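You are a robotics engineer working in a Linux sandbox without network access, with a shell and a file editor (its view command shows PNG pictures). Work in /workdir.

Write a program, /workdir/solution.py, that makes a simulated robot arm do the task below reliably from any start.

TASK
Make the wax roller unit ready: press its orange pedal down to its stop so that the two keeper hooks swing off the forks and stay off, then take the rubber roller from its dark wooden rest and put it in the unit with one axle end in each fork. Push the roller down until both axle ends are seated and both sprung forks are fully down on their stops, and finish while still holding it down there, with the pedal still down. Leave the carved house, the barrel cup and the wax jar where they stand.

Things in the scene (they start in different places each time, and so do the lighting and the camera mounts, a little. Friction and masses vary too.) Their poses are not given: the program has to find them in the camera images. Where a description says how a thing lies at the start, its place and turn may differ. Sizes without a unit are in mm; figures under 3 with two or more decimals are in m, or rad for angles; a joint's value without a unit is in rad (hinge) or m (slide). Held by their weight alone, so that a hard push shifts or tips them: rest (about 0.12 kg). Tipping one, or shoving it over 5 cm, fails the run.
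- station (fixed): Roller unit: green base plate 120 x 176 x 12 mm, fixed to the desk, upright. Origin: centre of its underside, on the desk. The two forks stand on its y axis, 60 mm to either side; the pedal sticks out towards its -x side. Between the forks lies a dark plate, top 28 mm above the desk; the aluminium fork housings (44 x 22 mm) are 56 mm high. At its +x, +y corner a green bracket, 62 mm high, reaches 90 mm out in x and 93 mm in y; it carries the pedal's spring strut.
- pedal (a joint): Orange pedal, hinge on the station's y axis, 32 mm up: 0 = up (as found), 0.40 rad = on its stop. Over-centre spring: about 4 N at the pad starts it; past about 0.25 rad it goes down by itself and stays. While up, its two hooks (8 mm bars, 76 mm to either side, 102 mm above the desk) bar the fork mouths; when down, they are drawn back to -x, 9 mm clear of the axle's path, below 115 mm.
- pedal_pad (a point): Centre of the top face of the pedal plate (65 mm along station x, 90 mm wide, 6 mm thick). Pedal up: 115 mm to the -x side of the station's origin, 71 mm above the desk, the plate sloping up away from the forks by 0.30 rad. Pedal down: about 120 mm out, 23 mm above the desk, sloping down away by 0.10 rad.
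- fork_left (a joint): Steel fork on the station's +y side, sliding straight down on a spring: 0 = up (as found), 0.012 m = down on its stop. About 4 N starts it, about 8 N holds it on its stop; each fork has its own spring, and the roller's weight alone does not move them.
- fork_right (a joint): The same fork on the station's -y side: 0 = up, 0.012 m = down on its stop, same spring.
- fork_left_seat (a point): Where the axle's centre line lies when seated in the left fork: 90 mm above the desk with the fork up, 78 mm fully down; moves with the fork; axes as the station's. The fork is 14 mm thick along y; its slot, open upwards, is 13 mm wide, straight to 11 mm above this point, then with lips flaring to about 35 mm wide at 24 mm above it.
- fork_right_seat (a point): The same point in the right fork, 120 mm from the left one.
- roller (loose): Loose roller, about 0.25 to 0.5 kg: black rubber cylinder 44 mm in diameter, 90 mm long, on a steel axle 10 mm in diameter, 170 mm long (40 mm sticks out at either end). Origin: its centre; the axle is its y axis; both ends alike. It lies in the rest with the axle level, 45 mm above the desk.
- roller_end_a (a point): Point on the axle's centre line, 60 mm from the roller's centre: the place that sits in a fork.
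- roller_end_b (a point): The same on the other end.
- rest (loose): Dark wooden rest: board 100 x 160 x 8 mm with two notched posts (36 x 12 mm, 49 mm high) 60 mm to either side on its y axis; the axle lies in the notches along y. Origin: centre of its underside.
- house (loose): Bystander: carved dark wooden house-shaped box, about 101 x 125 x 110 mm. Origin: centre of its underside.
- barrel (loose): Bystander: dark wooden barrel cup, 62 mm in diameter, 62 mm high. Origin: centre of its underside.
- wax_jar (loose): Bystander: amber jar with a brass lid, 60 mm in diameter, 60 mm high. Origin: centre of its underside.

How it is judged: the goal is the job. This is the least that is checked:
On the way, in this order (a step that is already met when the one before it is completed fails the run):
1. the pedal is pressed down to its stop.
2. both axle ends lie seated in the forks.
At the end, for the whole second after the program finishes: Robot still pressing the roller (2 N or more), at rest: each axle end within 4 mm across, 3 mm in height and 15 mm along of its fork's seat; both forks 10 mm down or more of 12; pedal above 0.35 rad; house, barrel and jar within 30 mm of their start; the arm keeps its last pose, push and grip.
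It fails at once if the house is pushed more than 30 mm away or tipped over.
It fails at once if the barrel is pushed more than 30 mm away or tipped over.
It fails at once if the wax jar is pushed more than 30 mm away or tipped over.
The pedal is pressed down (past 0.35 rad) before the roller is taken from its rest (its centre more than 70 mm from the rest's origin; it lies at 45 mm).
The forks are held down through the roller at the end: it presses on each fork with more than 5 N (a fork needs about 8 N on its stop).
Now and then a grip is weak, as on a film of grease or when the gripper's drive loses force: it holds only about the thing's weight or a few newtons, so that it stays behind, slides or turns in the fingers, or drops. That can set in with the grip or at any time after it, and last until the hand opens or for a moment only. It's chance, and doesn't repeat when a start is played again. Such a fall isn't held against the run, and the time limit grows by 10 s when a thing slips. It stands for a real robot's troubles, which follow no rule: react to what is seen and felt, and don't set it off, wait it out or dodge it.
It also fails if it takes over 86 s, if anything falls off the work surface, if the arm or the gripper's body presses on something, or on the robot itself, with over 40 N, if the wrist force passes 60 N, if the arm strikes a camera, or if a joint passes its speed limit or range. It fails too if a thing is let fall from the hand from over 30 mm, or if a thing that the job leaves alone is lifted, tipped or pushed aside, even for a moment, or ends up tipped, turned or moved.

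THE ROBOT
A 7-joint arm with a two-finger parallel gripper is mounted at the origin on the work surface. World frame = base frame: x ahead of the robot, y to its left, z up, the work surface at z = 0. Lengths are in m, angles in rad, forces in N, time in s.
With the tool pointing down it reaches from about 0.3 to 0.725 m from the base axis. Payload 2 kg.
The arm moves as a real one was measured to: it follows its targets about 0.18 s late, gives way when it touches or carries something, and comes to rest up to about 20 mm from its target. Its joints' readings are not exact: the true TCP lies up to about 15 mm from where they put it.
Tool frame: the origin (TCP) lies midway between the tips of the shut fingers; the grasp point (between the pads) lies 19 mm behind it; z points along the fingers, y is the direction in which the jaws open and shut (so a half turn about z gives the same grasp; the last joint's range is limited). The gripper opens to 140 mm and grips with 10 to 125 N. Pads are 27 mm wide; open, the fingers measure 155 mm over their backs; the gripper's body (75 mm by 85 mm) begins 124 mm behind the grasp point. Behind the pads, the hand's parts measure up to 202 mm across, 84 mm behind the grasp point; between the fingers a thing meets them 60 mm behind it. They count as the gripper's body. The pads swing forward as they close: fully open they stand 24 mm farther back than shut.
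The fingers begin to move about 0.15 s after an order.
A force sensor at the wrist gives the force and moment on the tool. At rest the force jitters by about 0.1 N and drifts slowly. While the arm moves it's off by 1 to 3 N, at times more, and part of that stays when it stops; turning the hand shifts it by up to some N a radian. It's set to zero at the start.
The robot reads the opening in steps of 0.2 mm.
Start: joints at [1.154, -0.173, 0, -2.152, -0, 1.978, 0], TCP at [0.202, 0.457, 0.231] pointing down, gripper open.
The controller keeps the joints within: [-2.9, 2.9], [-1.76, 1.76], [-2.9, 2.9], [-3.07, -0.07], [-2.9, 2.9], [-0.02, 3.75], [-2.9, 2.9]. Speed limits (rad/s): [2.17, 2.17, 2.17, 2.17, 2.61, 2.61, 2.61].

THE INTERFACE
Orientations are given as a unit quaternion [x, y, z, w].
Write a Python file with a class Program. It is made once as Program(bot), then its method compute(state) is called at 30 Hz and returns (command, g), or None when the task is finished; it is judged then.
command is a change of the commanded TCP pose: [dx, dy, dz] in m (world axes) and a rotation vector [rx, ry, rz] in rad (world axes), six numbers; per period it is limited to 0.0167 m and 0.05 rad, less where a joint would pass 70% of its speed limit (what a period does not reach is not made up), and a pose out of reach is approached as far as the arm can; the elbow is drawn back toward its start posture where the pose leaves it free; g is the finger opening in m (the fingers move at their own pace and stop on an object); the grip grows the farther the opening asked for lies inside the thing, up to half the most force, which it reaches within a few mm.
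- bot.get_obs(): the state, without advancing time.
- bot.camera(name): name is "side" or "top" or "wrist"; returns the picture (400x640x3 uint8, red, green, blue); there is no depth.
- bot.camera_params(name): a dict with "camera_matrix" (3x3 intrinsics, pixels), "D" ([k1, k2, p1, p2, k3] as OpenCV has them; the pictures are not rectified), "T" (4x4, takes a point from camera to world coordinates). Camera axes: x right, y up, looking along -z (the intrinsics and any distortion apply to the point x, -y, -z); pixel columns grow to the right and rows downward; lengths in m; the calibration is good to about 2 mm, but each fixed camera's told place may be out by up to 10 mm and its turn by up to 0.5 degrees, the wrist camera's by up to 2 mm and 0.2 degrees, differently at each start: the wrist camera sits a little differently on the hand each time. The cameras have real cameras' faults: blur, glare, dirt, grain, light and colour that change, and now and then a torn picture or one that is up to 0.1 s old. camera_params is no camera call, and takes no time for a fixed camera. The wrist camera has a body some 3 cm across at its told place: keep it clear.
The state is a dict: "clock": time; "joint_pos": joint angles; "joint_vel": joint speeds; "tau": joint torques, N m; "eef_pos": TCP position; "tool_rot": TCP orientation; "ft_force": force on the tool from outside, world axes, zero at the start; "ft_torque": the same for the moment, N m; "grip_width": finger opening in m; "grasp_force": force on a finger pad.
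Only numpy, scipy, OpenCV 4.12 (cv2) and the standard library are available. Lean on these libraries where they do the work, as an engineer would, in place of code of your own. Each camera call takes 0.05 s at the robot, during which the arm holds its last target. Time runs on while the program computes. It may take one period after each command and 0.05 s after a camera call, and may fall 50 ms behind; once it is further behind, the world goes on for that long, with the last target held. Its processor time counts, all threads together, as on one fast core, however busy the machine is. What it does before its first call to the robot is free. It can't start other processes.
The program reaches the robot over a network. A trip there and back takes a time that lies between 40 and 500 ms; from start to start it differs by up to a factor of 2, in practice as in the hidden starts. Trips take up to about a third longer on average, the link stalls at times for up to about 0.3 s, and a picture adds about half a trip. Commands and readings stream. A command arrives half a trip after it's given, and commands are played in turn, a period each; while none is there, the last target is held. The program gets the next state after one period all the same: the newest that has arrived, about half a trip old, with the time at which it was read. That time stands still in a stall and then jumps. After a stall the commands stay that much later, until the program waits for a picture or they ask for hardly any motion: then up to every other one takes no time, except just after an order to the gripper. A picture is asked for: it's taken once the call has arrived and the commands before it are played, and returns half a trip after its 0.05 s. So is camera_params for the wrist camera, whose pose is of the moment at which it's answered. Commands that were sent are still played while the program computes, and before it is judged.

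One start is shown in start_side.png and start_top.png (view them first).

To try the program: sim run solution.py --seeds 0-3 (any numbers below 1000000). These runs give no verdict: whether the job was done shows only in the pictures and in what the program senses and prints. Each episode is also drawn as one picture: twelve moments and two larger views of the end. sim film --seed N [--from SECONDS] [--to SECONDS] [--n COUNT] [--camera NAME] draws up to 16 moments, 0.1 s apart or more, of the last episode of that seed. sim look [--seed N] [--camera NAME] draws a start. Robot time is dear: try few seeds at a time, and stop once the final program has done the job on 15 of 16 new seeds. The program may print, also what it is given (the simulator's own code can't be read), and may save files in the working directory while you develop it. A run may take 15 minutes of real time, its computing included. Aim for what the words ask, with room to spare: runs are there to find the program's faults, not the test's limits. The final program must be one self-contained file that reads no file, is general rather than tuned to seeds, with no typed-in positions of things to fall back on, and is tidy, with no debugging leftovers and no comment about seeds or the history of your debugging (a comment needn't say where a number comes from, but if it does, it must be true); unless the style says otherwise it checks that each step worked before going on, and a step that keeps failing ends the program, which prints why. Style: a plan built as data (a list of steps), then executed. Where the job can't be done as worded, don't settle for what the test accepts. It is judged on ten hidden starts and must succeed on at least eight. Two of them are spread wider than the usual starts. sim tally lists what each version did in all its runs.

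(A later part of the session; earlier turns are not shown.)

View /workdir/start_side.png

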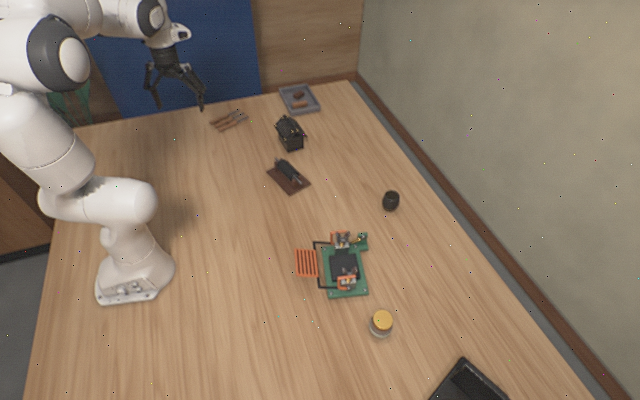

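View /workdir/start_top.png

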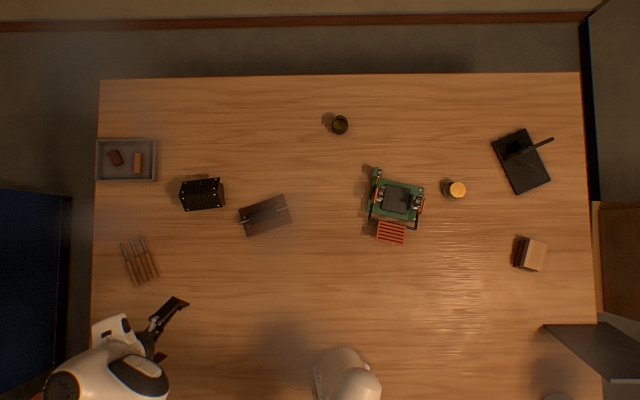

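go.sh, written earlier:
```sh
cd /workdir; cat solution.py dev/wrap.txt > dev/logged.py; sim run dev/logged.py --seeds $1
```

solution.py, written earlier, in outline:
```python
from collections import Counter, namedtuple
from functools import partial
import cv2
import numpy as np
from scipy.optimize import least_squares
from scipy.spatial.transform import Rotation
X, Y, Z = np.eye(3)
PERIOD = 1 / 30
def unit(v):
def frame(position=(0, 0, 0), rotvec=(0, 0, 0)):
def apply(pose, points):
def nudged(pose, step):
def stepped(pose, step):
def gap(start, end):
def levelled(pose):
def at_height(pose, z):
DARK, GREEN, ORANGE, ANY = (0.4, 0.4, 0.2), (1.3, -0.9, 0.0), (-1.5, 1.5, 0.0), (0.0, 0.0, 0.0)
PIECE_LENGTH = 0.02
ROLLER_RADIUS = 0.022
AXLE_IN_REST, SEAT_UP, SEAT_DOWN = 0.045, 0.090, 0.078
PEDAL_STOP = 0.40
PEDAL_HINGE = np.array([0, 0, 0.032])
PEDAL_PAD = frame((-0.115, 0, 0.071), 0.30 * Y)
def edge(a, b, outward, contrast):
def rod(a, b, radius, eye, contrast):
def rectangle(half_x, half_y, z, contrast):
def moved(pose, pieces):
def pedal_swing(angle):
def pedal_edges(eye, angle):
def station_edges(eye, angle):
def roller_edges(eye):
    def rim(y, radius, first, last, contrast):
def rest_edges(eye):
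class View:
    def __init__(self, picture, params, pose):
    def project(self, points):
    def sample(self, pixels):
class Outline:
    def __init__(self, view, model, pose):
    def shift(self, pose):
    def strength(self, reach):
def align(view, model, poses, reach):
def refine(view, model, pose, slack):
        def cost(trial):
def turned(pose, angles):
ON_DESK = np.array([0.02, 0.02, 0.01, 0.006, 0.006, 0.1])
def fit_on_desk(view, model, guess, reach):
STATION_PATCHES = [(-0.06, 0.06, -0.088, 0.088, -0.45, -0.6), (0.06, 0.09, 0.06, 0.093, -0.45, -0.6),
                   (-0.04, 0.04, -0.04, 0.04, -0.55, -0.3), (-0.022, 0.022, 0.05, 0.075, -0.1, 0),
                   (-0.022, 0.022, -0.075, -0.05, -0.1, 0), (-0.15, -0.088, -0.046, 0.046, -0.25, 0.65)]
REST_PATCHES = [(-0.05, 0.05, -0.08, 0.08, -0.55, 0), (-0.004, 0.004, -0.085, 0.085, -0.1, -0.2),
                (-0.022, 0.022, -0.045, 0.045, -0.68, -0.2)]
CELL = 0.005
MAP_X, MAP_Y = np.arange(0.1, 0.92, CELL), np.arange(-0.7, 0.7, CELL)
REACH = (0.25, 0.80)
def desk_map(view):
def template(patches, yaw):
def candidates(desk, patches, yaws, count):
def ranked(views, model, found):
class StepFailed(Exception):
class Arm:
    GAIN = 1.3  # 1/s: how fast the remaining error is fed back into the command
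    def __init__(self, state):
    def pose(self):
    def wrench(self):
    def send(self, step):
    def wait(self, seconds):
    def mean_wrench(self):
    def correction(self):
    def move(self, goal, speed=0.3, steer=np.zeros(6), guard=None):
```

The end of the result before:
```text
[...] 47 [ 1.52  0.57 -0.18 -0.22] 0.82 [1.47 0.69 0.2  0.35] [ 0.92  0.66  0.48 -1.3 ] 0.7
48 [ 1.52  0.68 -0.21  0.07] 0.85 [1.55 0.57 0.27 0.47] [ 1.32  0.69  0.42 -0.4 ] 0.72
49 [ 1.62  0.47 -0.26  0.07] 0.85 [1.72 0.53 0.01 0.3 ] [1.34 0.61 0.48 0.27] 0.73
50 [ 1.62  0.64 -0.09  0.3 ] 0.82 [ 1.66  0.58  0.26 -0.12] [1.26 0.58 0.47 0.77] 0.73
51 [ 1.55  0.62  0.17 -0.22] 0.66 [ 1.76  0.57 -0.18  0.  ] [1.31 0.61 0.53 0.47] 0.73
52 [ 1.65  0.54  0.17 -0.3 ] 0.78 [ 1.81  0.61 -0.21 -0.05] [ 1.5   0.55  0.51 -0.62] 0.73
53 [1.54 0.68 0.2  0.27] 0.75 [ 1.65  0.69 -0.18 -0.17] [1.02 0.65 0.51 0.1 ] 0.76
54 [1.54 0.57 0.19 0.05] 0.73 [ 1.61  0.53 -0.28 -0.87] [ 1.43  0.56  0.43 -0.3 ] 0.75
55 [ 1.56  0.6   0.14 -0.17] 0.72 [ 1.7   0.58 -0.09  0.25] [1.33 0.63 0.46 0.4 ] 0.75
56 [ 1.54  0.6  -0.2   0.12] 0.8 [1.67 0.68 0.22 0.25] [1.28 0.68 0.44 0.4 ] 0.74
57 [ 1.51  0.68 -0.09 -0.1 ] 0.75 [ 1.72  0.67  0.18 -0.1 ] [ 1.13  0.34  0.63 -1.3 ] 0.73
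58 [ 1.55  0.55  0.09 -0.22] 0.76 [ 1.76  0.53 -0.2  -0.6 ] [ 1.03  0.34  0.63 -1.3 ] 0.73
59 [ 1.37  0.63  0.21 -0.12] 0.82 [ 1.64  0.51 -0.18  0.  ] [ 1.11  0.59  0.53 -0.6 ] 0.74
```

```bash
cd /workdir; bash dev/go.sh 1-3
```

```text
seed 1: ran (40.43 s, 1.31 s of it while the program computed)
  peaks (forces smoothed over 0.04 s; joint_speed as a share of its limit): {'wrist_N': 19.96, 'joint_speed': 0.56}
  printed:
    tag 427281
    survey 0.0917
    [np.float64(2.17), np.float64(1.1)] [np.float64(2.54), np.float64(1.88), np.float64(1.29), np.float64(1.15)]
    find_station 2.0333
       fit 0.81 [610.53  268.075   8.348   0.017  -6.233 256.019]
       fit 0.81 [610.643 267.841   8.271  -0.299  -6.292 257.292]
    press_pedal 6.1167
    pedal 7.1852302945764865 [-0.123 -0.001  0.023]
    check_pedal 12.5667
       fit 0.63 [611.528 267.466   7.196   0.662  -7.354 256.617]
       fit 0.57 [611.664 267.551   7.889   0.815  -8.604 259.147]
    find_roller 14.6833
       rest 0.62 [516.173 -26.003   9.456  -1.525   3.274 107.158]
       fit 0.55 [516.303 -24.365  54.461  -1.565   3.272 107.249]
       rest 0.57 [516.17  -26.181   8.24   -2.948   3.402 108.008]
       fit 0.52 [516.094 -22.396  53.595  -2.995   3.398 106.514]
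    grasp 19.0333
    held [ -0.514   0.278 -25.047   1.051  -0.925  -4.393] 0.041347 62.34107483178377
    weight [ 0.097 -0.233 -4.793 -0.036 -0.016 -0.014]
    carry 27.025
    seat 32.1833
    seat [-4.568 -2.466 24.155 -0.647  1.718 -0.095] [-0.002  0.001  0.056]
seed 2: ran (21.47 s, 1.45 s of it while the program computed)
  peaks (forces smoothed over 0.04 s; joint_speed as a share of its limit): {'wrist_N': 9.89, 'joint_speed': 0.54}
  printed:
    tag 442217
    survey 0.1917
    [np.float64(2.27), np.float64(1.16)] [np.float64(2.63), np.float64(1.83), np.float64(1.26), np.float64(0.87)]
    find_station 2.1083
       fit 0.83 [ 667.369 -156.789    8.131   -3.277   -4.701 -258.118]
       fit 0.85 [ 667.251 -156.745    8.211   -3.466   -4.891 -259.254]
    press_pedal 7.525
    pedal 7.335799331734807 [-0.124 -0.001  0.023]
    check_pedal 13.9333
       fit 0.69 [ 668.062 -156.132    6.049   -9.132   -4.441 -258.605]
       fit 0.69 [ 668.066 -156.198    5.967   -8.809   -4.404 -258.463]
    find_roller 16.1083
       rest 0.61 [ 509.425   97.883    5.82    -0.329    1.782 -727.04 ]
       fit 0.39 [ 510.035   97.765   50.813   -0.283    1.762 -733.181]
       rest 0.62 [ 509.221   97.977    5.664   -0.538    1.15  -727.232]
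       fit 0.39 [ 509.915   97.911   50.502   -0.536    1.146 -735.11 ]
       rest 0.61 [ 509.26    97.976    5.582   -0.555    1.566 -726.518]
       fit 0.39 [ 509.886   97.899   50.368   -0.568    1.568 -733.105]
       rest 0.62 [ 509.193   97.939    5.707   -0.794    1.218 -726.957]
       fit 0.39 [ 509.972   97.94    50.504   -0.803    1.217 -735.477]
    grasp 20.0
    Traceback (most recent call last):
      File "/workdir/dev/logged.py", line 573, in compute
        try: r=_P.compute(s,st)
               ~~~~~~~~~~^^^^^^
      File "/workdir/dev/logged.py", line 556, in compute
        command = next(self.commands, None)
      File "/workdir/dev/logged.py", line 552, in execute
        yield from step.action(self.job)
      File "/workdir/dev/logged.py", line 504, in grasp
        yield from arm.move(hand_at(self.roller, 0.04 * Z))
                            ~~~~~~~^^^^^^^^^^^^^^^^^^^^^^^
      File "/workdir/dev/logged.py", line 424, in hand_at
        return levelled(thing) @ frame(point) @ HAND_DOWN
               ~~~~~~~~^^^^^^^
      File "/workdir/dev/logged.py", line 55, in levelled
        return frame(pose[:3, 3], np.arctan2(-pose[0, 1], pose[1, 1]) * Z)
                     ~~~~^^^^^^^
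    TypeError: 'NoneType' object is not subscriptable
seed 3: ran (39.68 s, 1.3 s of it while the program computed)
  peaks (forces smoothed over 0.04 s; joint_speed as a share of its limit): {'wrist_N': 20.73, 'joint_speed': 0.47}
  printed:
    tag 454781
    survey 0.0667
    [np.float64(1.86), np.float64(1.0)] [np.float64(2.34), np.float64(1.1), np.float64(0.97), np.float64(0.74)]
    find_station 1.9167
       fit 0.67 [497.838 197.942   9.887  -2.739  -6.234  36.336]
       fit 0.68 [497.809 197.942   9.995  -2.854  -5.688  35.821]
    press_pedal 5.7583
    pedal 7.22469112957135 [-0.122 -0.001  0.02 ]
    check_pedal 11.6583
       fit 0.67 [498.051 198.98    6.     -5.359  -4.68   33.03 ]
       fit 0.7 [497.993 199.156   5.835  -6.142  -4.544  34.734]
    find_roller 13.7583
       rest 0.64 [ 450.455 -157.449    4.092   -2.381   -6.974 -364.827]
       fit 0.52 [ 451.118 -153.333   49.398   -2.431   -6.966 -366.06 ]
       rest 0.65 [ 450.532 -157.484    4.288   -2.322   -6.57  -364.205]
       fit 0.58 [ 451.123 -153.453   49.63    -2.386   -6.558 -364.463]
    grasp 18.5417
    held [ -0.067  -0.153 -24.78    0.342  -0.423   0.201] 0.04152 61.73939548549242
    weight [-0.272 -0.143 -4.447 -0.044  0.02   0.012]
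    carry 26.0167
    seat 31.5
    seat [-6.593 -0.831 24.508 -0.071  2.268  0.019] [-0.002 -0.001  0.052]
seed 1 drawn, picture: /workdir/pics/film_8_1.png
seed 2 drawn, picture: /workdir/pics/film_8_2.png
seed 3 drawn, picture: /workdir/pics/film_8_3.png
3 run
```

View /workdir/pics/film_8_1.png

```bash
cd /workdir; cat > dev/lg.py <<'E'
import sys,pickle; sys.path.insert(0,'/workdir')
from solution import *
np.set_printoptions(precision=1,suppress=True,linewidth=220,formatter={'float':lambda x:'%6.1f'%x})
d=pickle.load(open('/workdir/data/r_%s.pkl'%sys.argv[1],'rb')); t0,t1,k=map(float,sys.argv[2:5])
S=levelled(d['shots'][-1]['station']); R=S[:3,:3]
r=lambda v:np.r_[v[:3]@R,v[3:]@R]
for st,c,g,o in d['log'][::int(k)]:
    if t0<st['clock']<t1:
        p=frame(st['eef_pos'],Rotation.from_quat(st['tool_rot']).as_rotvec())
        print('%.2f'%st['clock'],r(gap(S@HAND_DOWN,p))*1e3,r(gap(p,c))*1e3,r(np.r_[st['ft_force'],st['ft_torque']*10]),'%.1f %.0f'%(st['grip_width']*1e3,st['grasp_force']))
E
python3 dev/lg.py 427281 6 41 6
python3 -c "
import cv2,numpy as np,pickle,glob
D=[[s['im'] for s in pickle.load(open(f'data/r_{f}.pkl','rb'))['shots']] for f in (427281,454781)]
cv2.imwrite('m.png',np.vstack([np.hstack([d[i] for i in r]) for d in D for r in ((4,8,9),(10,11,12))])[...,::-1])"
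```

View /workdir/m.png

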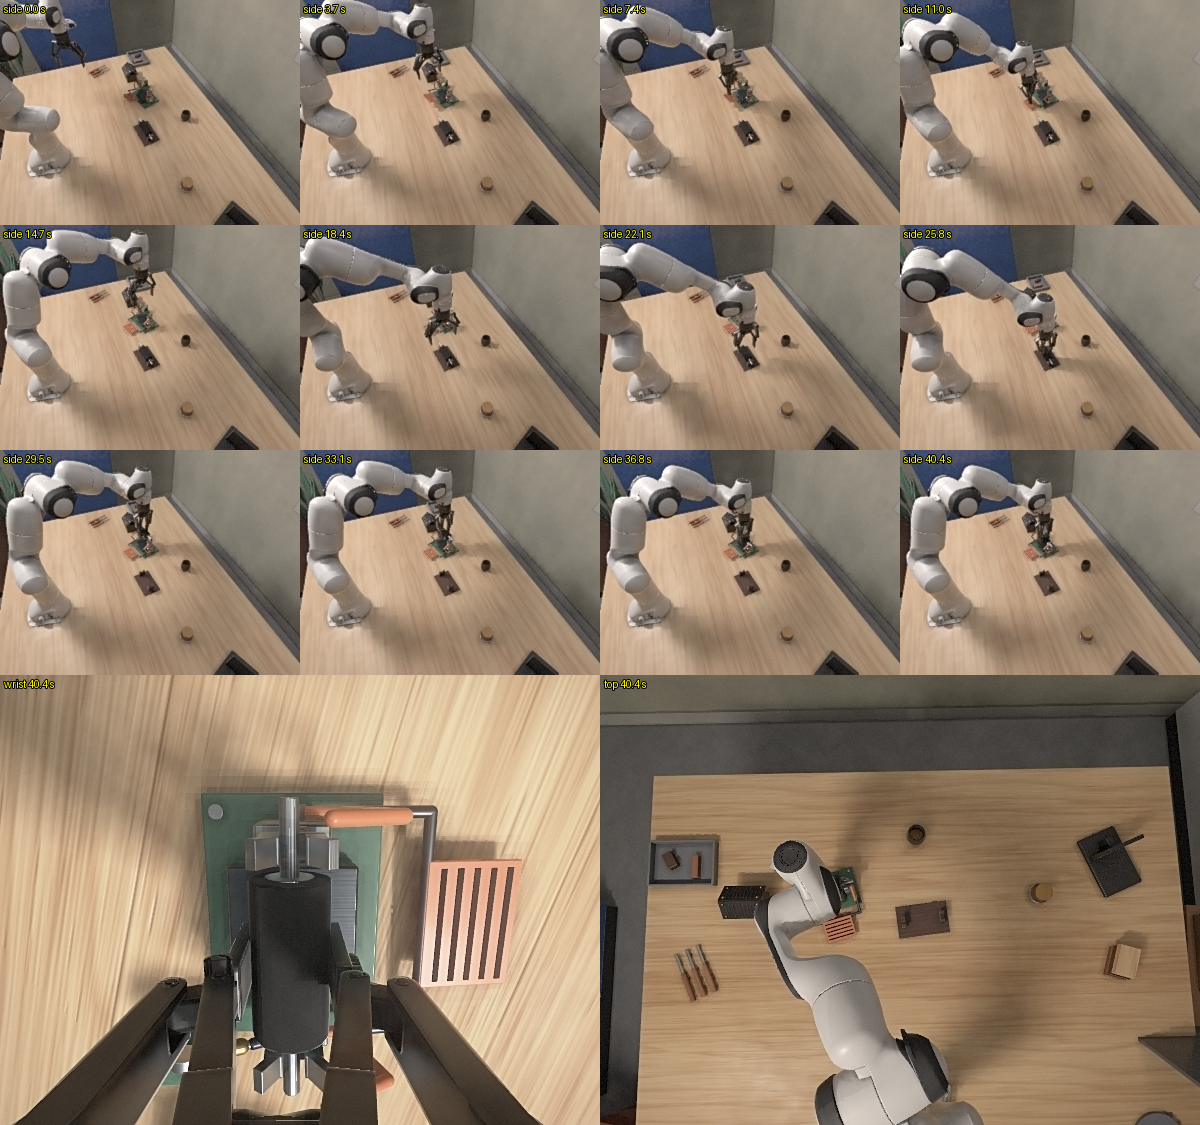

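```text
6.21 [ -70.1   57.1  176.4   14.5   -2.7    5.3] [   0.5   -6.7    3.0  -14.6    2.6   10.7] [   1.4    1.3    0.2   -0.5   -0.5   -0.1] 140.0 0
6.40 [ -70.1   57.1  176.4   14.5   -2.7    5.2] [ -22.2  -28.2  -31.2  -14.6    2.7    3.3] [   1.4    1.3    0.1   -0.7   -0.6   -0.2] 140.0 0
6.59 [ -71.0   55.6  175.1   14.2   -0.0    3.1] [ -46.5  -50.5  -67.6  -14.2    0.0   -2.9] [   2.1    2.1    1.1    0.7   -1.9   -0.2] 121.8 0
6.82 [ -84.5   35.8  142.2    8.0   12.9  -14.0] [ -37.5  -35.0  -41.4   -8.1  -12.9   12.7] [   2.3    2.2   -1.9    0.4   -1.8   -0.4] 65.6 0
7.01 [-107.5   10.7  101.2    3.9   21.9  -23.8] [ -14.5   -9.9   -0.4   -3.9  -21.9   22.6] [   0.2    0.5   -2.2   -1.9   -0.5   -0.2] 17.6 0
7.20 [-120.4    2.9   89.7    3.9   26.3  -25.9] [  -1.6   -2.1   11.5   -4.1  -27.5   25.8] [   0.9    1.0   -1.1   -1.1   -0.5   -0.3] 0.0 0
7.42 [-120.8    6.5   95.5    8.8   17.8  -20.5] [  -1.5   -6.9    7.8  -10.7  -24.6   25.9] [   1.3    1.3    0.0   -0.2   -0.8   -0.1] 0.0 0
7.62 [-120.8    6.6   96.7    8.8   16.0  -18.7] [  -1.8   -8.4    7.7  -13.1  -27.0   28.8] [   1.4    1.6   -0.5   -0.5   -0.8   -0.3] 0.0 0
7.78 [-121.2    5.4   97.3    6.6   14.7  -16.6] [  -1.7   -8.5    8.1  -12.9  -29.7   30.9] [   1.8    1.2    0.2   -0.5   -0.8   -0.3] 0.0 0
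8.01 [-121.6    3.7   98.9    3.9    9.9  -13.1] [  -1.4   -7.8    7.1  -11.5  -28.1   30.9] [   1.7    1.4    0.2   -0.3   -0.6   -0.3] 0.0 0
8.22 [-122.0    2.4  100.1    2.1    5.8   -9.7] [  -1.0   -6.6    6.0   -9.9  -24.3   28.0] [   1.9    1.7   -0.4   -0.4   -0.4   -0.2] 0.0 0
8.41 [-122.3    1.6  100.7    1.3    2.9   -6.7] [  -0.7   -6.0    2.4   -9.3  -22.3   26.4] [   1.7    1.4    0.0   -0.3   -0.6   -0.1] 0.0 0
8.62 [-122.6    1.4  100.9    1.3    2.0   -5.6] [  -0.3   -6.0   -7.8   -9.7  -22.0   26.5] [   1.5    1.5   -0.0   -0.3   -0.5   -0.0] 0.0 0
8.81 [-122.7    1.3   99.2    1.7   -0.3   -4.4] [   0.0   -6.0  -20.3  -10.4  -19.9   26.3] [   1.9    1.4    0.3   -0.2   -0.8   -0.3] 0.0 0
9.01 [-124.6    0.8   93.2    2.6   -4.5   -3.3] [   2.3   -5.6  -30.2  -11.9  -15.1   25.8] [   1.4    1.3   -0.4   -0.4   -0.4   -0.2] 0.0 0
9.22 [-126.5    0.3   81.4    2.6   -7.8   -2.2] [   5.2   -5.0  -33.1  -12.7  -10.1   25.1] [   1.8    1.4    0.8   -0.2   -0.0   -0.2] 0.0 0
9.41 [-128.1    0.1   67.5    0.5   -3.7   -0.9] [   8.2   -4.6  -30.1  -10.9  -12.3   24.0] [  -0.4    1.8    2.8   -0.6    6.6   -0.4] 0.0 1
9.61 [-128.9    0.1   54.6   -1.3   -0.6    0.0] [  10.7   -4.4  -21.3   -8.9  -15.1   22.8] [  -0.2    1.9    2.4    0.3    4.7   -0.2] 0.0 1
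9.80 [-127.1   -0.2   41.4   -2.9   -0.3   -0.1] [   9.0   -4.1  -10.6   -7.3  -15.4   22.9] [   0.9    1.0    1.4    0.2    1.1   -0.2] 0.0 0
10.02 [-125.3   -0.9   31.9   -3.6   -1.4   -0.4] [   7.2   -3.4   -3.5   -6.6  -14.3   23.2] [   1.8    1.6   -0.6   -0.2   -0.5   -0.3] 0.0 0
10.20 [-125.0   -0.9   30.4   -3.2   -1.8   -0.6] [   6.8   -3.4   -4.4   -7.0  -13.9   23.4] [   1.9    1.2    0.3   -0.1   -0.6   -0.2] 0.0 0
10.41 [-124.5   -0.6   29.5   -2.6   -2.7   -0.4] [   6.4   -3.7   -5.9   -7.7  -13.0   23.2] [   1.7    1.2    0.3   -0.3   -0.5   -0.1] 0.0 0
10.60 [-124.3   -0.5   27.3   -2.4   -2.6   -0.4] [   6.1   -3.8   -6.1   -7.9  -13.0   23.2] [   2.2    1.3   -0.0   -0.2   -0.4   -0.3] 0.0 0
10.82 [-124.1   -0.4   24.4   -2.3   -2.3   -0.4] [   5.9   -3.9   -5.6   -8.0  -13.4   23.2] [   1.6    1.6    0.0   -0.0   -0.6   -0.1] 0.0 0
11.02 [-123.8   -0.4   23.1   -2.1   -2.6   -0.3] [   5.7   -3.9   -6.6   -8.1  -13.1   23.1] [  -0.4    1.0    4.1   -1.7    6.7   -0.1] -0.0 2
11.22 [-123.8   -0.4   23.0   -2.0   -2.5   -0.0] [   5.7   -3.9   -9.0   -8.3  -13.2   22.8] [  -0.1    1.1    4.9   -1.4    6.0   -0.2] -0.0 2
11.41 [-123.9   -0.4   23.0   -1.9   -2.5    0.2] [   5.7   -3.9  -11.4   -8.4  -13.2   22.6] [  -0.1    0.9    4.6   -1.5    6.2   -0.2] -0.0 3
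11.62 [-123.9   -0.4   23.0   -1.8   -2.4    0.5] [   5.7   -3.9  -13.8   -8.4  -13.3   22.3] [  -0.3    1.0    5.7   -1.6    6.5   -0.2] -0.0 3
11.80 [-123.8   -0.4   22.9   -1.7   -2.5    0.7] [   5.7   -3.9  -14.9   -8.5  -13.2   22.1] [  -0.7    0.8    7.1   -1.8    8.0   -0.3] -0.0 4
12.01 [-123.8   -0.4   22.9   -1.7   -2.5    0.9] [   5.7   -3.9   17.3   -8.6  -13.2   21.9] [  -1.2    0.5    8.8   -2.1    9.9   -0.4] -0.0 5
12.21 [-123.8   -0.4   22.9   -1.6   -2.7    1.2] [   5.6   -3.9   73.2   -8.7  -13.0   21.6] [  -1.5    0.8    8.7   -2.1   10.6   -0.3] -0.0 5
12.42 [-120.7    0.3   30.3   -0.7   -9.1    2.7] [   2.5   -4.6  113.8   -9.7   -6.7   20.0] [   0.9    1.0   -1.3   -0.6   -0.3   -0.2] -0.0 0
12.61 [-117.1    1.9   74.9    1.4   -8.2    3.9] [   2.7   -5.4   81.5  -11.8   -7.6   18.8] [   2.0    1.8   -0.5   -0.2   -0.5   -0.2] -0.0 0
12.81 [-116.2    2.8  134.7    7.0  -18.0    3.9] [  44.4    2.4   25.2  -17.5    2.1   18.8] [   1.8    1.6    1.8   -0.4   -0.1   -0.3] -0.0 0
13.01 [-114.6    3.3  158.0   10.2  -28.0    3.9] [  96.9   13.0    6.4  -20.8   12.2   18.6] [   0.2    0.3    1.0   -0.9    1.3   -0.3] 18.2 0
13.22 [ -86.0    9.2  163.5    8.9  -33.1    5.5] [  89.0   11.3    2.6  -19.5   17.3   17.1] [   1.5    0.2    1.2   -0.8    1.9   -0.1] 70.2 0
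13.41 [ -36.8   18.7  166.7    4.7  -32.8    6.6] [  39.8    1.9   -0.6  -15.3   17.0   15.9] [   1.9    1.1    0.1   -0.2   -0.7   -0.1] 118.2 0
13.61 [  -4.7   24.0  160.2    0.4  -26.1    6.3] [   7.7   -3.5    5.9  -10.9   10.4   16.3] [   2.7    1.1   -0.4    0.0   -1.5   -0.4] 140.0 0
13.81 [   0.5   24.5  157.6   -1.0  -21.4    5.7] [   2.5   -3.9    8.5   -9.5    5.7   17.0] [   2.1    1.2   -0.7   -0.3   -0.4   -0.2] 140.0 0
13.99 [   1.3   24.8  160.1   -0.7  -22.1    5.9] [   1.7   -4.2    6.0   -9.8    6.4   16.8] [   1.8    1.4    0.0   -0.3   -0.1   -0.4] 140.0 0
14.90 [   1.3   24.9  160.4   -0.3  -22.1    6.0] [  -6.0  -15.8    4.9  -10.2    6.3   13.2] [   1.6    1.6   -0.1   -0.3    0.2   -0.1] 140.0 0
15.10 [   1.4   24.7  160.4   -0.3  -22.1    5.6] [ -26.1  -45.6    2.8  -10.0    6.3    4.2] [   1.3    1.4    0.1   -0.0    0.2   -0.2] 140.0 0
15.29 [   1.0   17.2  159.6   -0.9  -19.5   -0.2] [ -54.2  -80.6    0.7   -9.2    3.6   -3.1] [   1.8    3.0   -0.2    1.0   -1.2   -0.4] 140.0 0
15.49 [ -14.4  -11.6  156.1   -4.2   -1.6   -9.0] [ -71.4 -100.4    0.8   -5.8  -14.4   -9.3] [   2.1    1.8   -0.1    0.7   -1.0   -0.2] 140.0 0
15.69 [ -39.2  -57.3  155.0   -7.2    2.4  -22.1] [ -79.2 -103.5   -1.5   -2.9  -18.4  -11.2] [   1.8    1.9   -1.3   -0.1   -1.1   -0.3] 140.0 0
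15.86 [ -64.7  -96.2  154.3   -6.9    4.1  -34.4] [ -82.1 -107.0   -3.7   -3.2  -20.1  -12.0] [   0.9    1.1    0.1   -0.5   -0.7   -0.1] 140.0 0
16.09 [-102.3 -148.1  150.6   -1.9    6.1  -51.3] [ -64.7  -85.3   -2.1   -8.4  -22.0   -4.4] [   0.2    0.6   -0.9   -0.6   -0.7   -0.3] 140.0 0
16.30 [-135.7 -195.3  147.2    2.7    6.6  -67.5] [ -38.9  -49.4    0.6  -13.0  -22.3    8.2] [   1.6    1.6    0.1   -1.4   -0.1   -0.1] 140.0 0
16.50 [-160.4 -227.4  145.1    5.4    5.3  -78.3] [ -14.2  -17.3    2.6  -15.9  -20.9   19.0] [   0.6    0.2   -0.4   -1.7    0.4   -0.0] 140.0 0
16.70 [-172.4 -240.3  144.1    7.9    3.4  -83.1] [  -2.2   -4.4    3.7  -18.3  -18.9   23.7] [   0.9    0.5   -0.1   -1.5    0.4   -0.3] 140.0 0
16.88 [-173.7 -240.0  143.8    8.3    2.5  -82.2] [  -0.9   -4.7    4.0  -18.7  -18.0   22.8] [   1.6    0.9   -0.2   -0.8   -0.2   -0.2] 140.0 0
17.10 [-173.4 -238.9  143.6    7.6    2.4  -79.6] [  -1.2   -5.8    4.1  -17.9  -17.9   20.2] [   1.5    1.3   -0.0   -0.6   -0.3   -0.3] 140.0 0
17.29 [-173.4 -239.2  143.7    6.7    2.4  -80.0] [  -1.1   -5.5    4.1  -17.1  -18.0   20.7] [   1.5    1.0   -0.1   -0.6   -0.3   -0.0] 140.0 0
17.50 [-173.5 -239.6  143.7    5.9    2.6  -80.5] [  -1.0   -5.1    4.0  -16.3  -18.1   21.1] [   1.6    1.2   -0.2   -0.5   -0.5   -0.3] 140.0 0
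17.69 [-173.6 -239.7  143.8    5.2    2.7  -80.5] [  -1.0   -5.0    4.0  -15.5  -18.3   21.1] [   1.6    1.3   -0.2   -0.6   -0.3   -0.2] 140.0 0
17.90 [-173.7 -239.9  143.8    4.4    2.8  -80.5] [  -0.9   -4.8    4.0  -14.8  -18.5   21.2] [   1.6    1.4   -0.1   -0.6   -0.4   -0.1] 140.0 0
18.08 [-173.7 -240.0  143.8    3.8    3.0  -80.4] [  -0.9   -4.7    4.0  -14.2  -18.6   21.0] [   1.6    1.2   -0.1   -0.6   -0.2   -0.2] 140.0 0
18.29 [-173.8 -240.2  143.8    3.2    3.1  -80.2] [  -0.6   -4.8    2.8  -13.6  -18.7   19.5] [   1.5    1.1   -0.1   -0.6   -0.2   -0.2] 140.0 0
19.30 [-173.9 -240.5  143.8    2.1    3.3  -79.6] [   6.8  -15.1  -31.0  -12.2  -19.2  -21.9] [   1.4    1.0    0.0   -0.5   -0.4   -0.2] 140.0 0
19.51 [-173.1 -241.9  141.7    0.6   -2.5  -82.0] [  10.5  -20.2  -49.9  -10.2  -13.6  -45.0] [   1.8    1.8    0.9    0.2   -0.4   -0.1] 121.8 0
19.70 [-170.5 -251.9  119.3   -5.3  -13.0  -98.2] [   7.9  -10.2  -27.5   -3.8   -3.4  -28.8] [   0.1    0.3    0.9   -0.5    0.1   -0.1] 85.1 0
19.92 [-169.4 -260.8   89.8   -8.7   -1.0 -111.4] [   6.8   -1.2    2.0   -1.3  -15.4  -15.6] [   1.5    0.5   -0.9   -0.9   -0.5   -0.1] 84.9 0
20.12 [-169.4 -260.8   86.0   -8.7    1.8 -111.0] [   7.5   -0.3    5.8    0.3  -18.9  -22.4] [   1.2    1.3   -0.1   -0.3   -0.4   -0.1] 84.9 0
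20.31 [-169.2 -260.3   86.0   -8.6    1.7 -110.0] [   8.1    0.1    5.9    2.4  -19.3  -31.3] [   1.3    1.1   -0.3   -0.3   -0.3   -0.1] 84.9 0
20.50 [-169.2 -260.2   86.0   -8.5    1.6 -111.1] [   8.7    0.8    6.1    4.4  -19.8  -38.0] [   1.4    1.0   -0.2   -0.2   -0.2   -0.1] 84.9 0
20.71 [-168.9 -259.4   86.0   -7.0    1.1 -117.6] [   9.1    0.7    6.2    4.8  -19.6  -39.2] [   1.4    0.7    0.2   -0.3   -0.1   -0.1] 84.9 0
20.88 [-168.4 -258.5   86.2   -5.3    0.3 -124.2] [   9.1    0.3    6.1    4.6  -18.9  -40.2] [   0.9    0.6   -0.2   -0.3   -0.2   -0.2] 84.9 0
21.12 [-167.5 -257.6   86.6   -3.4   -1.2 -133.3] [   8.7   -0.3    5.7    3.7  -17.2  -36.6] [   1.4    0.8   -0.1   -0.6   -0.2   -0.3] 84.9 0
21.32 [-167.0 -257.2   86.9   -2.2   -2.2 -140.6] [   8.3   -0.7    5.2    3.2  -15.6  -32.9] [   1.1    0.8    0.1   -0.6   -0.2   -0.4] 84.9 0
21.51 [-166.6 -256.9   87.1   -1.4   -3.0 -146.0] [   8.0   -0.9   -0.9    3.0  -14.2  -29.3] [   1.1    1.0   -0.2   -0.4    0.1   -0.2] 84.9 0
21.71 [-166.4 -256.8   87.2   -0.9   -3.3 -149.7] [   7.9   -1.0  -13.4    2.8  -13.0  -26.2] [   1.2    1.0    0.2   -0.3   -0.0   -0.1] 84.9 0
21.89 [-166.2 -256.8   86.8   -0.3   -3.8 -151.6] [   7.6   -1.1  -28.3    2.6  -11.6  -24.3] [   0.8    0.7    0.4   -0.3    0.1   -0.1] 84.9 0
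22.11 [-163.9 -257.4   78.2   -0.4   -5.0 -153.0] [   4.9   -0.4  -34.9    3.0   -9.1  -22.5] [   1.8    1.3    0.3   -0.6   -0.1   -0.3] 84.9 0
22.32 [-163.1 -257.8   61.0   -0.5   -2.7 -154.0] [   3.2    0.1  -29.2    3.2  -10.5  -20.8] [   1.6    0.1    0.1   -0.4   -0.2   -0.1] 84.9 0
22.52 [-163.5 -257.8   44.6   -0.5    0.4 -154.7] [   2.8    0.3  -17.3    3.1  -13.3  -19.2] [   1.1    0.5    0.2   -0.3   -0.4   -0.3] 84.9 0
22.72 [-164.2 -257.6   32.6   -0.5    2.6 -155.1] [   3.6    0.2   -5.4    2.9  -15.5  -18.9] [   1.2    0.4   -0.2   -0.4   -0.2   -0.3] 84.9 0
22.91 [-164.9 -257.4   27.5   -0.2    4.1 -155.1] [   4.2    0.0   -0.2    2.5  -17.0  -18.8] [   1.6    1.1   -0.1   -0.5   -0.2   -0.3] 84.9 0
23.12 [-164.8 -257.4   27.3   -0.0    3.9 -155.1] [   3.9    0.1   -1.0    2.3  -17.4  -18.1] [   1.5    1.2    0.3   -0.5   -0.2    0.1] 84.9 0
23.27 [-164.8 -257.4   27.3    0.2    3.7 -155.2] [   3.4    0.2   -2.5    2.0  -18.2  -17.0] [   1.4    1.2    0.3   -0.5   -0.4   -0.0] 84.9 0
23.51 [-164.5 -257.4   27.2    0.2    2.6 -155.2] [   2.7    0.3   -3.9    1.9  -17.9  -15.9] [   1.6    1.1    0.3   -0.5   -0.4   -0.2] 84.9 0
23.72 [-165.0 -257.2   26.1    0.2    1.3 -155.2] [   2.7    0.1   -4.1    2.1  -17.1  -14.7] [   1.3    0.9    0.0   -0.6   -0.2   -0.1] 84.9 0
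23.92 [-165.7 -256.9   24.8    0.2    0.3 -155.2] [   3.2   -0.1   -3.9    2.1  -16.3  -13.6] [   1.3    0.7   -0.1   -0.4   -0.4   -0.2] 84.9 0
24.10 [-166.2 -256.7   23.7    0.2   -0.2 -155.3] [   3.5   -0.4   -3.4    2.1  -15.8  -12.5] [   1.0    0.8   -0.1   -0.5   -0.3   -0.1] 84.9 0
24.31 [-166.5 -256.6   22.6    0.3   -0.4 -155.3] [   3.8   -0.6   -2.7    1.9  -15.4  -11.4] [   1.4    0.9    0.2   -0.4   -0.3   -0.0] 84.9 0
24.52 [-166.6 -256.5   21.8    0.5   -0.4 -155.3] [   3.9   -0.6   -2.0    1.8  -15.4  -11.3] [   1.5    1.2   -0.2   -0.3   -0.3   -0.1] 84.9 0
24.69 [-166.6 -256.5   21.5    0.6   -0.4 -155.3] [   3.9   -0.7   -1.6    1.6  -15.5  -11.3] [   1.5    1.1   -0.1   -0.6   -0.3    0.0] 84.9 0
24.91 [-166.6 -256.4   21.4    0.8   -0.4 -155.3] [   3.9   -0.7   -1.6    1.5  -15.4  -11.3] [   1.5    1.0   -0.1   -0.4   -0.4   -0.1] 77.2 0
25.11 [-166.6 -256.4   21.4    0.8   -1.1 -155.3] [   3.9   -0.8   -1.6    1.5  -14.7  -11.3] [   1.0    1.0    3.3   -0.1    2.9   -0.0] 41.3 62
25.60 [-166.6 -256.4   21.4    1.0   -1.2 -155.5] [   3.9   -0.8    1.2    1.3  -14.6  -11.1] [   0.6    1.4    3.1    0.5    3.0   -0.0] 41.3 62
25.81 [-166.6 -256.4   21.4    1.1   -1.2 -155.5] [   3.9   -0.8   17.3    1.2  -14.6  -11.1] [   0.5    1.4    3.1    0.4    2.9    0.2] 41.3 62
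26.00 [-166.5 -256.4   21.6    1.0   -1.5 -155.5] [   3.8   -0.7   34.6    1.3  -14.3  -11.1] [   0.8    1.2   -0.3    0.1    2.4    0.2] 41.3 62
26.22 [-166.2 -256.4   23.9    0.9   -2.9 -155.5] [   3.6   -0.8   36.9    1.5  -12.9  -11.1] [   1.9    1.0   -5.7   -1.1   -0.6   -0.1] 41.3 62
26.42 [-166.6 -255.9   36.8    1.7   -3.7 -155.4] [   3.9   -1.2   24.1    0.8  -12.1  -11.2] [   0.9    0.8   -4.8   -0.6   -0.3   -0.1] 41.3 62
26.62 [-166.0 -256.0   46.1    1.2   -8.7 -155.4] [   3.4   -1.2   14.7    1.7   -7.2  -11.2] [   1.5    1.1   -4.5   -0.7   -0.4    0.0] 41.3 62
27.15 [-166.3 -255.9   46.5    1.5   -8.2 -155.5] [   3.6   -1.2   40.8    1.4   -7.7  -11.1] [   1.2    0.7   -4.7   -0.8   -0.1   -0.1] 41.3 62
27.35 [-166.4 -255.8   46.6    1.6   -7.6 -155.5] [   3.8   -1.3   89.1    1.2   -8.2  -11.1] [   1.3    0.7   -5.1   -1.1   -0.4   -0.0] 41.3 62
27.56 [-167.5 -255.2   67.1    5.8    5.8 -155.4] [   8.4    3.6   73.7   -4.1  -21.2   -8.0] [   1.9    0.4   -6.2   -1.0    0.2   -0.2] 41.3 62
27.76 [-163.9 -255.9  113.9    6.0   -3.3 -155.2] [  21.4   30.0   26.6   -3.7  -12.2    6.9] [   1.1    0.4   -2.8   -1.0   -0.8   -0.4] 41.3 62
27.94 [-161.9 -252.4  132.0    3.9  -15.5 -148.5] [  45.6   67.1    8.1   -1.0   -0.3   23.9] [   0.5   -0.1   -2.9   -2.4    1.2   -0.1] 41.3 62
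28.16 [-153.2 -228.5  129.7    3.8  -11.8 -132.5] [  68.3   91.7   10.0   -1.5   -4.0   36.5] [   0.4    0.9   -4.9   -2.8    1.6   -0.0] 41.3 62
28.35 [-129.2 -187.9  129.3    5.4  -16.5 -110.3] [  76.5  100.8    9.9   -3.1    0.8   43.4] [   2.0   -0.2   -5.2   -1.8    0.6   -0.0] 41.3 62
28.56 [ -96.9 -133.2  129.3   14.6  -19.3  -82.1] [  72.6   90.1    9.5  -12.4    3.6   40.9] [   1.6   -0.1   -4.1   -1.0    0.1   -0.1] 41.3 62
28.75 [ -68.1  -85.2  128.6   21.0  -17.8  -55.4] [  64.1   73.5    9.9  -19.0    2.1   32.6] [   0.8    1.5   -3.3   -1.0   -0.2   -0.1] 41.3 62
28.96 [ -39.1  -40.0  127.5   21.4  -15.4  -27.9] [  42.8   40.3   10.9  -19.3   -0.4   12.2] [   1.6    1.0   -4.2   -0.4   -0.7   -0.4] 41.3 62
29.16 [ -17.2   -7.3  125.7   22.5  -12.9   -8.4] [  21.0    7.7   -2.3  -20.3   -2.8   -7.4] [   2.0    2.5   -5.2    0.3   -1.3   -0.5] 41.3 62
29.36 [  -5.6    7.6  123.4   25.7  -11.0    0.4] [   9.4   -7.3  -15.0  -23.4   -4.7  -16.2] [   2.5    2.1   -4.3    0.2   -1.4   -0.3] 41.3 62
29.56 [  -6.2    5.7  114.0   24.0    1.2   -2.8] [  10.0   -5.4   -5.6  -21.8  -16.9  -13.0] [   2.6    1.1   -4.3   -1.4   -0.7   -0.3] 41.3 62
29.75 [  -6.4    3.2   99.0   21.2   11.7   -6.4] [  10.2   -2.9    9.3  -19.1  -27.4   -9.4] [   1.8    1.2   -5.3   -1.6   -1.5   -0.2] 41.3 62
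29.95 [  -6.2    3.1   94.0   17.9   13.6   -5.9] [  11.1   -3.2   17.0  -19.1  -31.7   -8.7] [   1.9    1.3   -4.7   -1.3   -1.3   -0.1] 41.3 62
30.15 [  -5.8    2.9   93.9   14.8   12.1   -5.1] [  12.2   -3.7   21.3  -20.1  -33.6   -8.1] [   1.4    1.4   -4.5   -1.0   -1.4   -0.1] 41.3 62
30.36 [  -4.9    2.2   94.4   11.2   10.1   -5.1] [  12.7   -3.5   25.0  -19.8  -34.5   -6.8] [   1.9    1.5   -5.0   -1.0   -1.1   -0.2] 41.3 62
30.55 [  -1.8    2.2   97.1    8.8    3.4   -4.7] [  10.5   -3.9   25.9  -19.8  -29.6   -5.8] [   1.6    1.4   -4.9   -1.0   -0.9   -0.2] 41.3 62
30.76 [   1.9    2.3  100.9    6.6   -5.0   -4.3] [   6.6   -4.4   25.0  -19.6  -20.9   -5.0] [   1.3    1.5   -5.1   -0.7   -0.9   -0.2] 41.3 62
30.96 [   4.6    2.1  104.3    4.6  -11.9   -4.2] [   3.0   -4.7   23.5  -19.0  -11.7   -4.1] [   1.9    1.2   -5.0   -0.6   -0.4   -0.2] 41.3 62
31.14 [   6.2    1.8  106.8    2.8  -16.6   -4.1] [   0.0   -4.8   22.0  -18.0   -3.1   -3.0] [   1.4    1.3   -5.0   -0.5   -0.5   -0.2] 41.3 62
31.33 [   6.1    1.2  108.5    0.3  -16.8   -4.2] [  -1.5   -4.5   20.9  -15.9    1.5   -1.9] [   1.4    1.3   -5.0   -0.6   -0.4   -0.3] 41.3 62
31.55 [   4.7    0.4  109.8   -2.8  -13.2   -4.3] [  -1.5   -3.7   19.7  -12.4    1.7   -0.5] [   1.5    1.3   -4.7   -0.5   -0.3   -0.3] 41.3 62
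31.75 [   3.2   -0.4  110.4   -5.4   -9.3   -4.5] [  -1.0   -2.7   19.1   -8.7    0.6    0.8] [   1.5    1.3   -4.8   -0.3   -0.6   -0.2] 41.3 62
32.27 [   0.8   -1.7  110.4   -9.9   -2.9   -4.7] [   1.0   -1.3   19.0   -3.4   -4.7    1.7] [   1.5    1.4   -4.7   -0.1   -0.7   -0.3] 41.3 62
32.48 [   0.8   -1.8  110.4  -10.2   -2.7   -4.7] [   1.0   -0.9   18.6   -1.8   -4.5    2.3] [   1.6    1.4   -4.6   -0.1   -0.8   -0.3] 41.3 62
32.67 [   0.8   -2.0  110.4  -11.0   -2.8   -4.9] [   0.7   -0.0   15.3    1.7   -3.7    3.7] [   1.4    1.4   -4.8   -0.3   -0.8   -0.1] 41.3 62
32.84 [   0.8   -2.2  110.4  -11.7   -2.9   -4.8] [   0.5    0.8    9.7    5.5   -2.8    4.9] [   1.4    1.5   -4.6   -0.1   -1.0   -0.3] 41.3 62
33.08 [   0.9   -2.4  110.4  -12.7   -3.0   -4.8] [   0.2    1.8    2.5    9.6   -1.9    6.1] [   1.3    1.4   -4.5   -0.1   -0.7   -0.1] 41.3 62
33.28 [   0.4   -2.4  109.2  -12.7   -1.3   -5.4] [   0.5    2.5   -4.3   13.0   -3.0    7.9] [   2.0    1.0   -4.1   -0.1   -1.3   -0.3] 41.3 62
33.48 [  -2.4   -2.1  103.4  -11.8    8.6   -6.9] [   3.5    2.9   -6.1   15.2  -13.8   10.9] [   1.7    1.5   -5.0    0.1   -1.2   -0.2] 41.3 62
33.68 [  -4.8   -1.6   95.0  -10.3   17.1   -8.5] [   7.0    3.1   -4.2   16.5  -26.2   14.5] [   1.9    1.7   -4.3   -0.2   -1.5   -0.2] 41.3 62
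33.88 [  -4.3   -0.8   87.2   -7.5   15.9   -9.8] [   7.7    2.7   -1.0   16.1  -29.4   18.2] [   1.3    1.1   -4.6   -0.2   -1.5   -0.1] 41.3 62
34.07 [  -3.3   -0.2   81.0   -4.9   12.7   -8.9] [   7.8    2.4    3.4   15.1  -29.9   19.7] [   1.7    0.8   -4.8   -0.2   -1.3   -0.3] 41.3 62
34.27 [  -2.8    0.2   76.1   -2.5   10.0   -6.0] [   7.2    1.9    4.4   13.6  -30.0   18.7] [   0.9    1.2   -4.2   -0.4   -0.2   -0.1] 41.3 62
34.48 [  -2.6    0.4   74.0   -1.0    7.9   -4.0] [   7.1    1.7    2.4   12.4  -30.2   17.9] [   0.9    1.1   -4.0   -0.6    0.9   -0.3] 41.3 62
34.67 [  -2.6    0.5   71.5   -0.0    4.8   -3.3] [   7.0    1.7    1.0   11.6  -28.7   18.1] [   0.9    1.2   -4.1   -0.5    0.6   -0.7] 41.3 62
34.88 [  -2.4    0.5   68.5    0.6    2.2   -2.1] [   6.9    1.7   -0.0   10.8  -26.9   17.6] [  -1.0    0.5   -0.2   -1.7    8.5   -0.3] 41.3 62
35.08 [  -2.5    0.5   68.4    1.3    2.5   -2.0] [   6.9    1.7   -4.0    9.8  -27.7   18.0] [  -0.8    0.9    1.5   -1.3    7.8   -0.5] 41.3 62
35.28 [  -2.5    0.5   68.1    1.1    2.0   -1.8] [   6.9    1.7   -7.6    9.7  -27.9   18.4] [  -1.3    0.8    3.7   -1.7    9.9   -0.8] 41.3 63
35.48 [  -2.5    0.6   66.7    1.0    0.1   -1.6] [   6.9    1.6  -10.3    9.6  -26.2   18.6] [  -1.4    0.9    4.8   -1.8   10.0   -0.7] 41.3 63
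35.66 [  -2.4    0.6   65.2    0.9   -2.2   -1.4] [   6.9    1.6  -12.7    9.4  -23.6   18.8] [  -1.7    0.8    5.3   -1.7   10.2   -0.7] 41.3 63
35.88 [  -2.4    0.6   63.5    1.1   -4.6   -1.2] [   6.9    1.6  -15.0    8.9  -20.2   19.0] [  -1.6    1.1    6.5   -1.6   10.4   -0.8] 41.3 63
36.08 [  -2.4    0.7   62.1    1.3   -6.7   -1.0] [   6.8    1.5  -17.3    8.4  -16.6   19.1] [  -1.6    0.8    7.2   -1.5   10.2   -0.9] 41.3 63
36.28 [  -2.4    0.7   60.9    1.5   -8.4   -0.9] [   6.8    1.5  -19.6    7.8  -12.9   19.2] [  -1.6    1.1    7.8   -1.5   10.0   -0.9] 41.3 63
36.48 [  -2.4    0.7   59.5    1.6   -8.6   -0.8] [   6.8    1.5  -21.5    7.4  -10.5   19.2] [  -1.8    0.7    8.7   -1.6   10.5   -0.9] 41.3 63
36.68 [  -2.4    0.7   57.6    1.5   -7.8   -0.7] [   6.8    1.5  -22.8    7.1   -9.2   19.4] [  -1.8    0.6   10.1   -1.6   11.0   -1.1] 41.3 63
36.88 [  -2.4    0.7   56.1    1.4   -7.1   -0.7] [   6.9    1.5  -24.1    6.8   -7.9   19.5] [  -1.8    0.6   10.8   -1.4   11.2   -1.1] 41.3 63
37.08 [  -2.4    0.7   55.9    1.7   -7.0   -0.6] [   6.9    1.5  -26.2    6.2   -6.2   19.6] [  -2.6    0.4   12.7   -1.7   13.5   -0.9] 41.3 63
37.27 [  -2.4    0.7   55.8    1.7   -6.9   -0.6] [   6.9    1.5  -28.1    5.8   -4.5   19.7] [  -2.7    0.5   14.1   -1.8   14.3   -1.0] 41.3 64
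37.48 [  -2.5    0.7   55.8    1.6   -6.8   -0.6] [   6.9    1.5  -29.8    5.4   -2.7   19.9] [  -2.8    0.3   15.2   -1.8   14.9   -1.0] 41.3 64
37.68 [  -2.5    0.7   55.7    1.5   -6.8   -0.6] [   6.9    1.5  -31.2    5.2   -1.0   20.0] [  -2.9    0.3   16.1   -1.9   15.5   -1.2] 41.3 64
37.88 [  -2.5    0.7   55.7    1.4   -6.7   -0.6] [   6.9    1.5  -32.3    4.9    0.7   20.1] [  -3.0    0.2   17.1   -1.8   16.0   -1.2] 41.3 64
38.05 [  -2.5    0.7   55.6    1.3   -6.7   -0.5] [   7.0    1.5  -33.3    4.6    2.4   20.3] [  -3.0    0.3   17.8   -2.0   16.6   -1.2] 41.3 64
38.27 [  -2.5    0.7   55.6    1.3   -6.7   -0.5] [   7.0    1.5  -34.1    4.4    4.1   20.4] [  -3.2    0.2   18.4   -2.0   17.0   -1.1] 41.3 64
```

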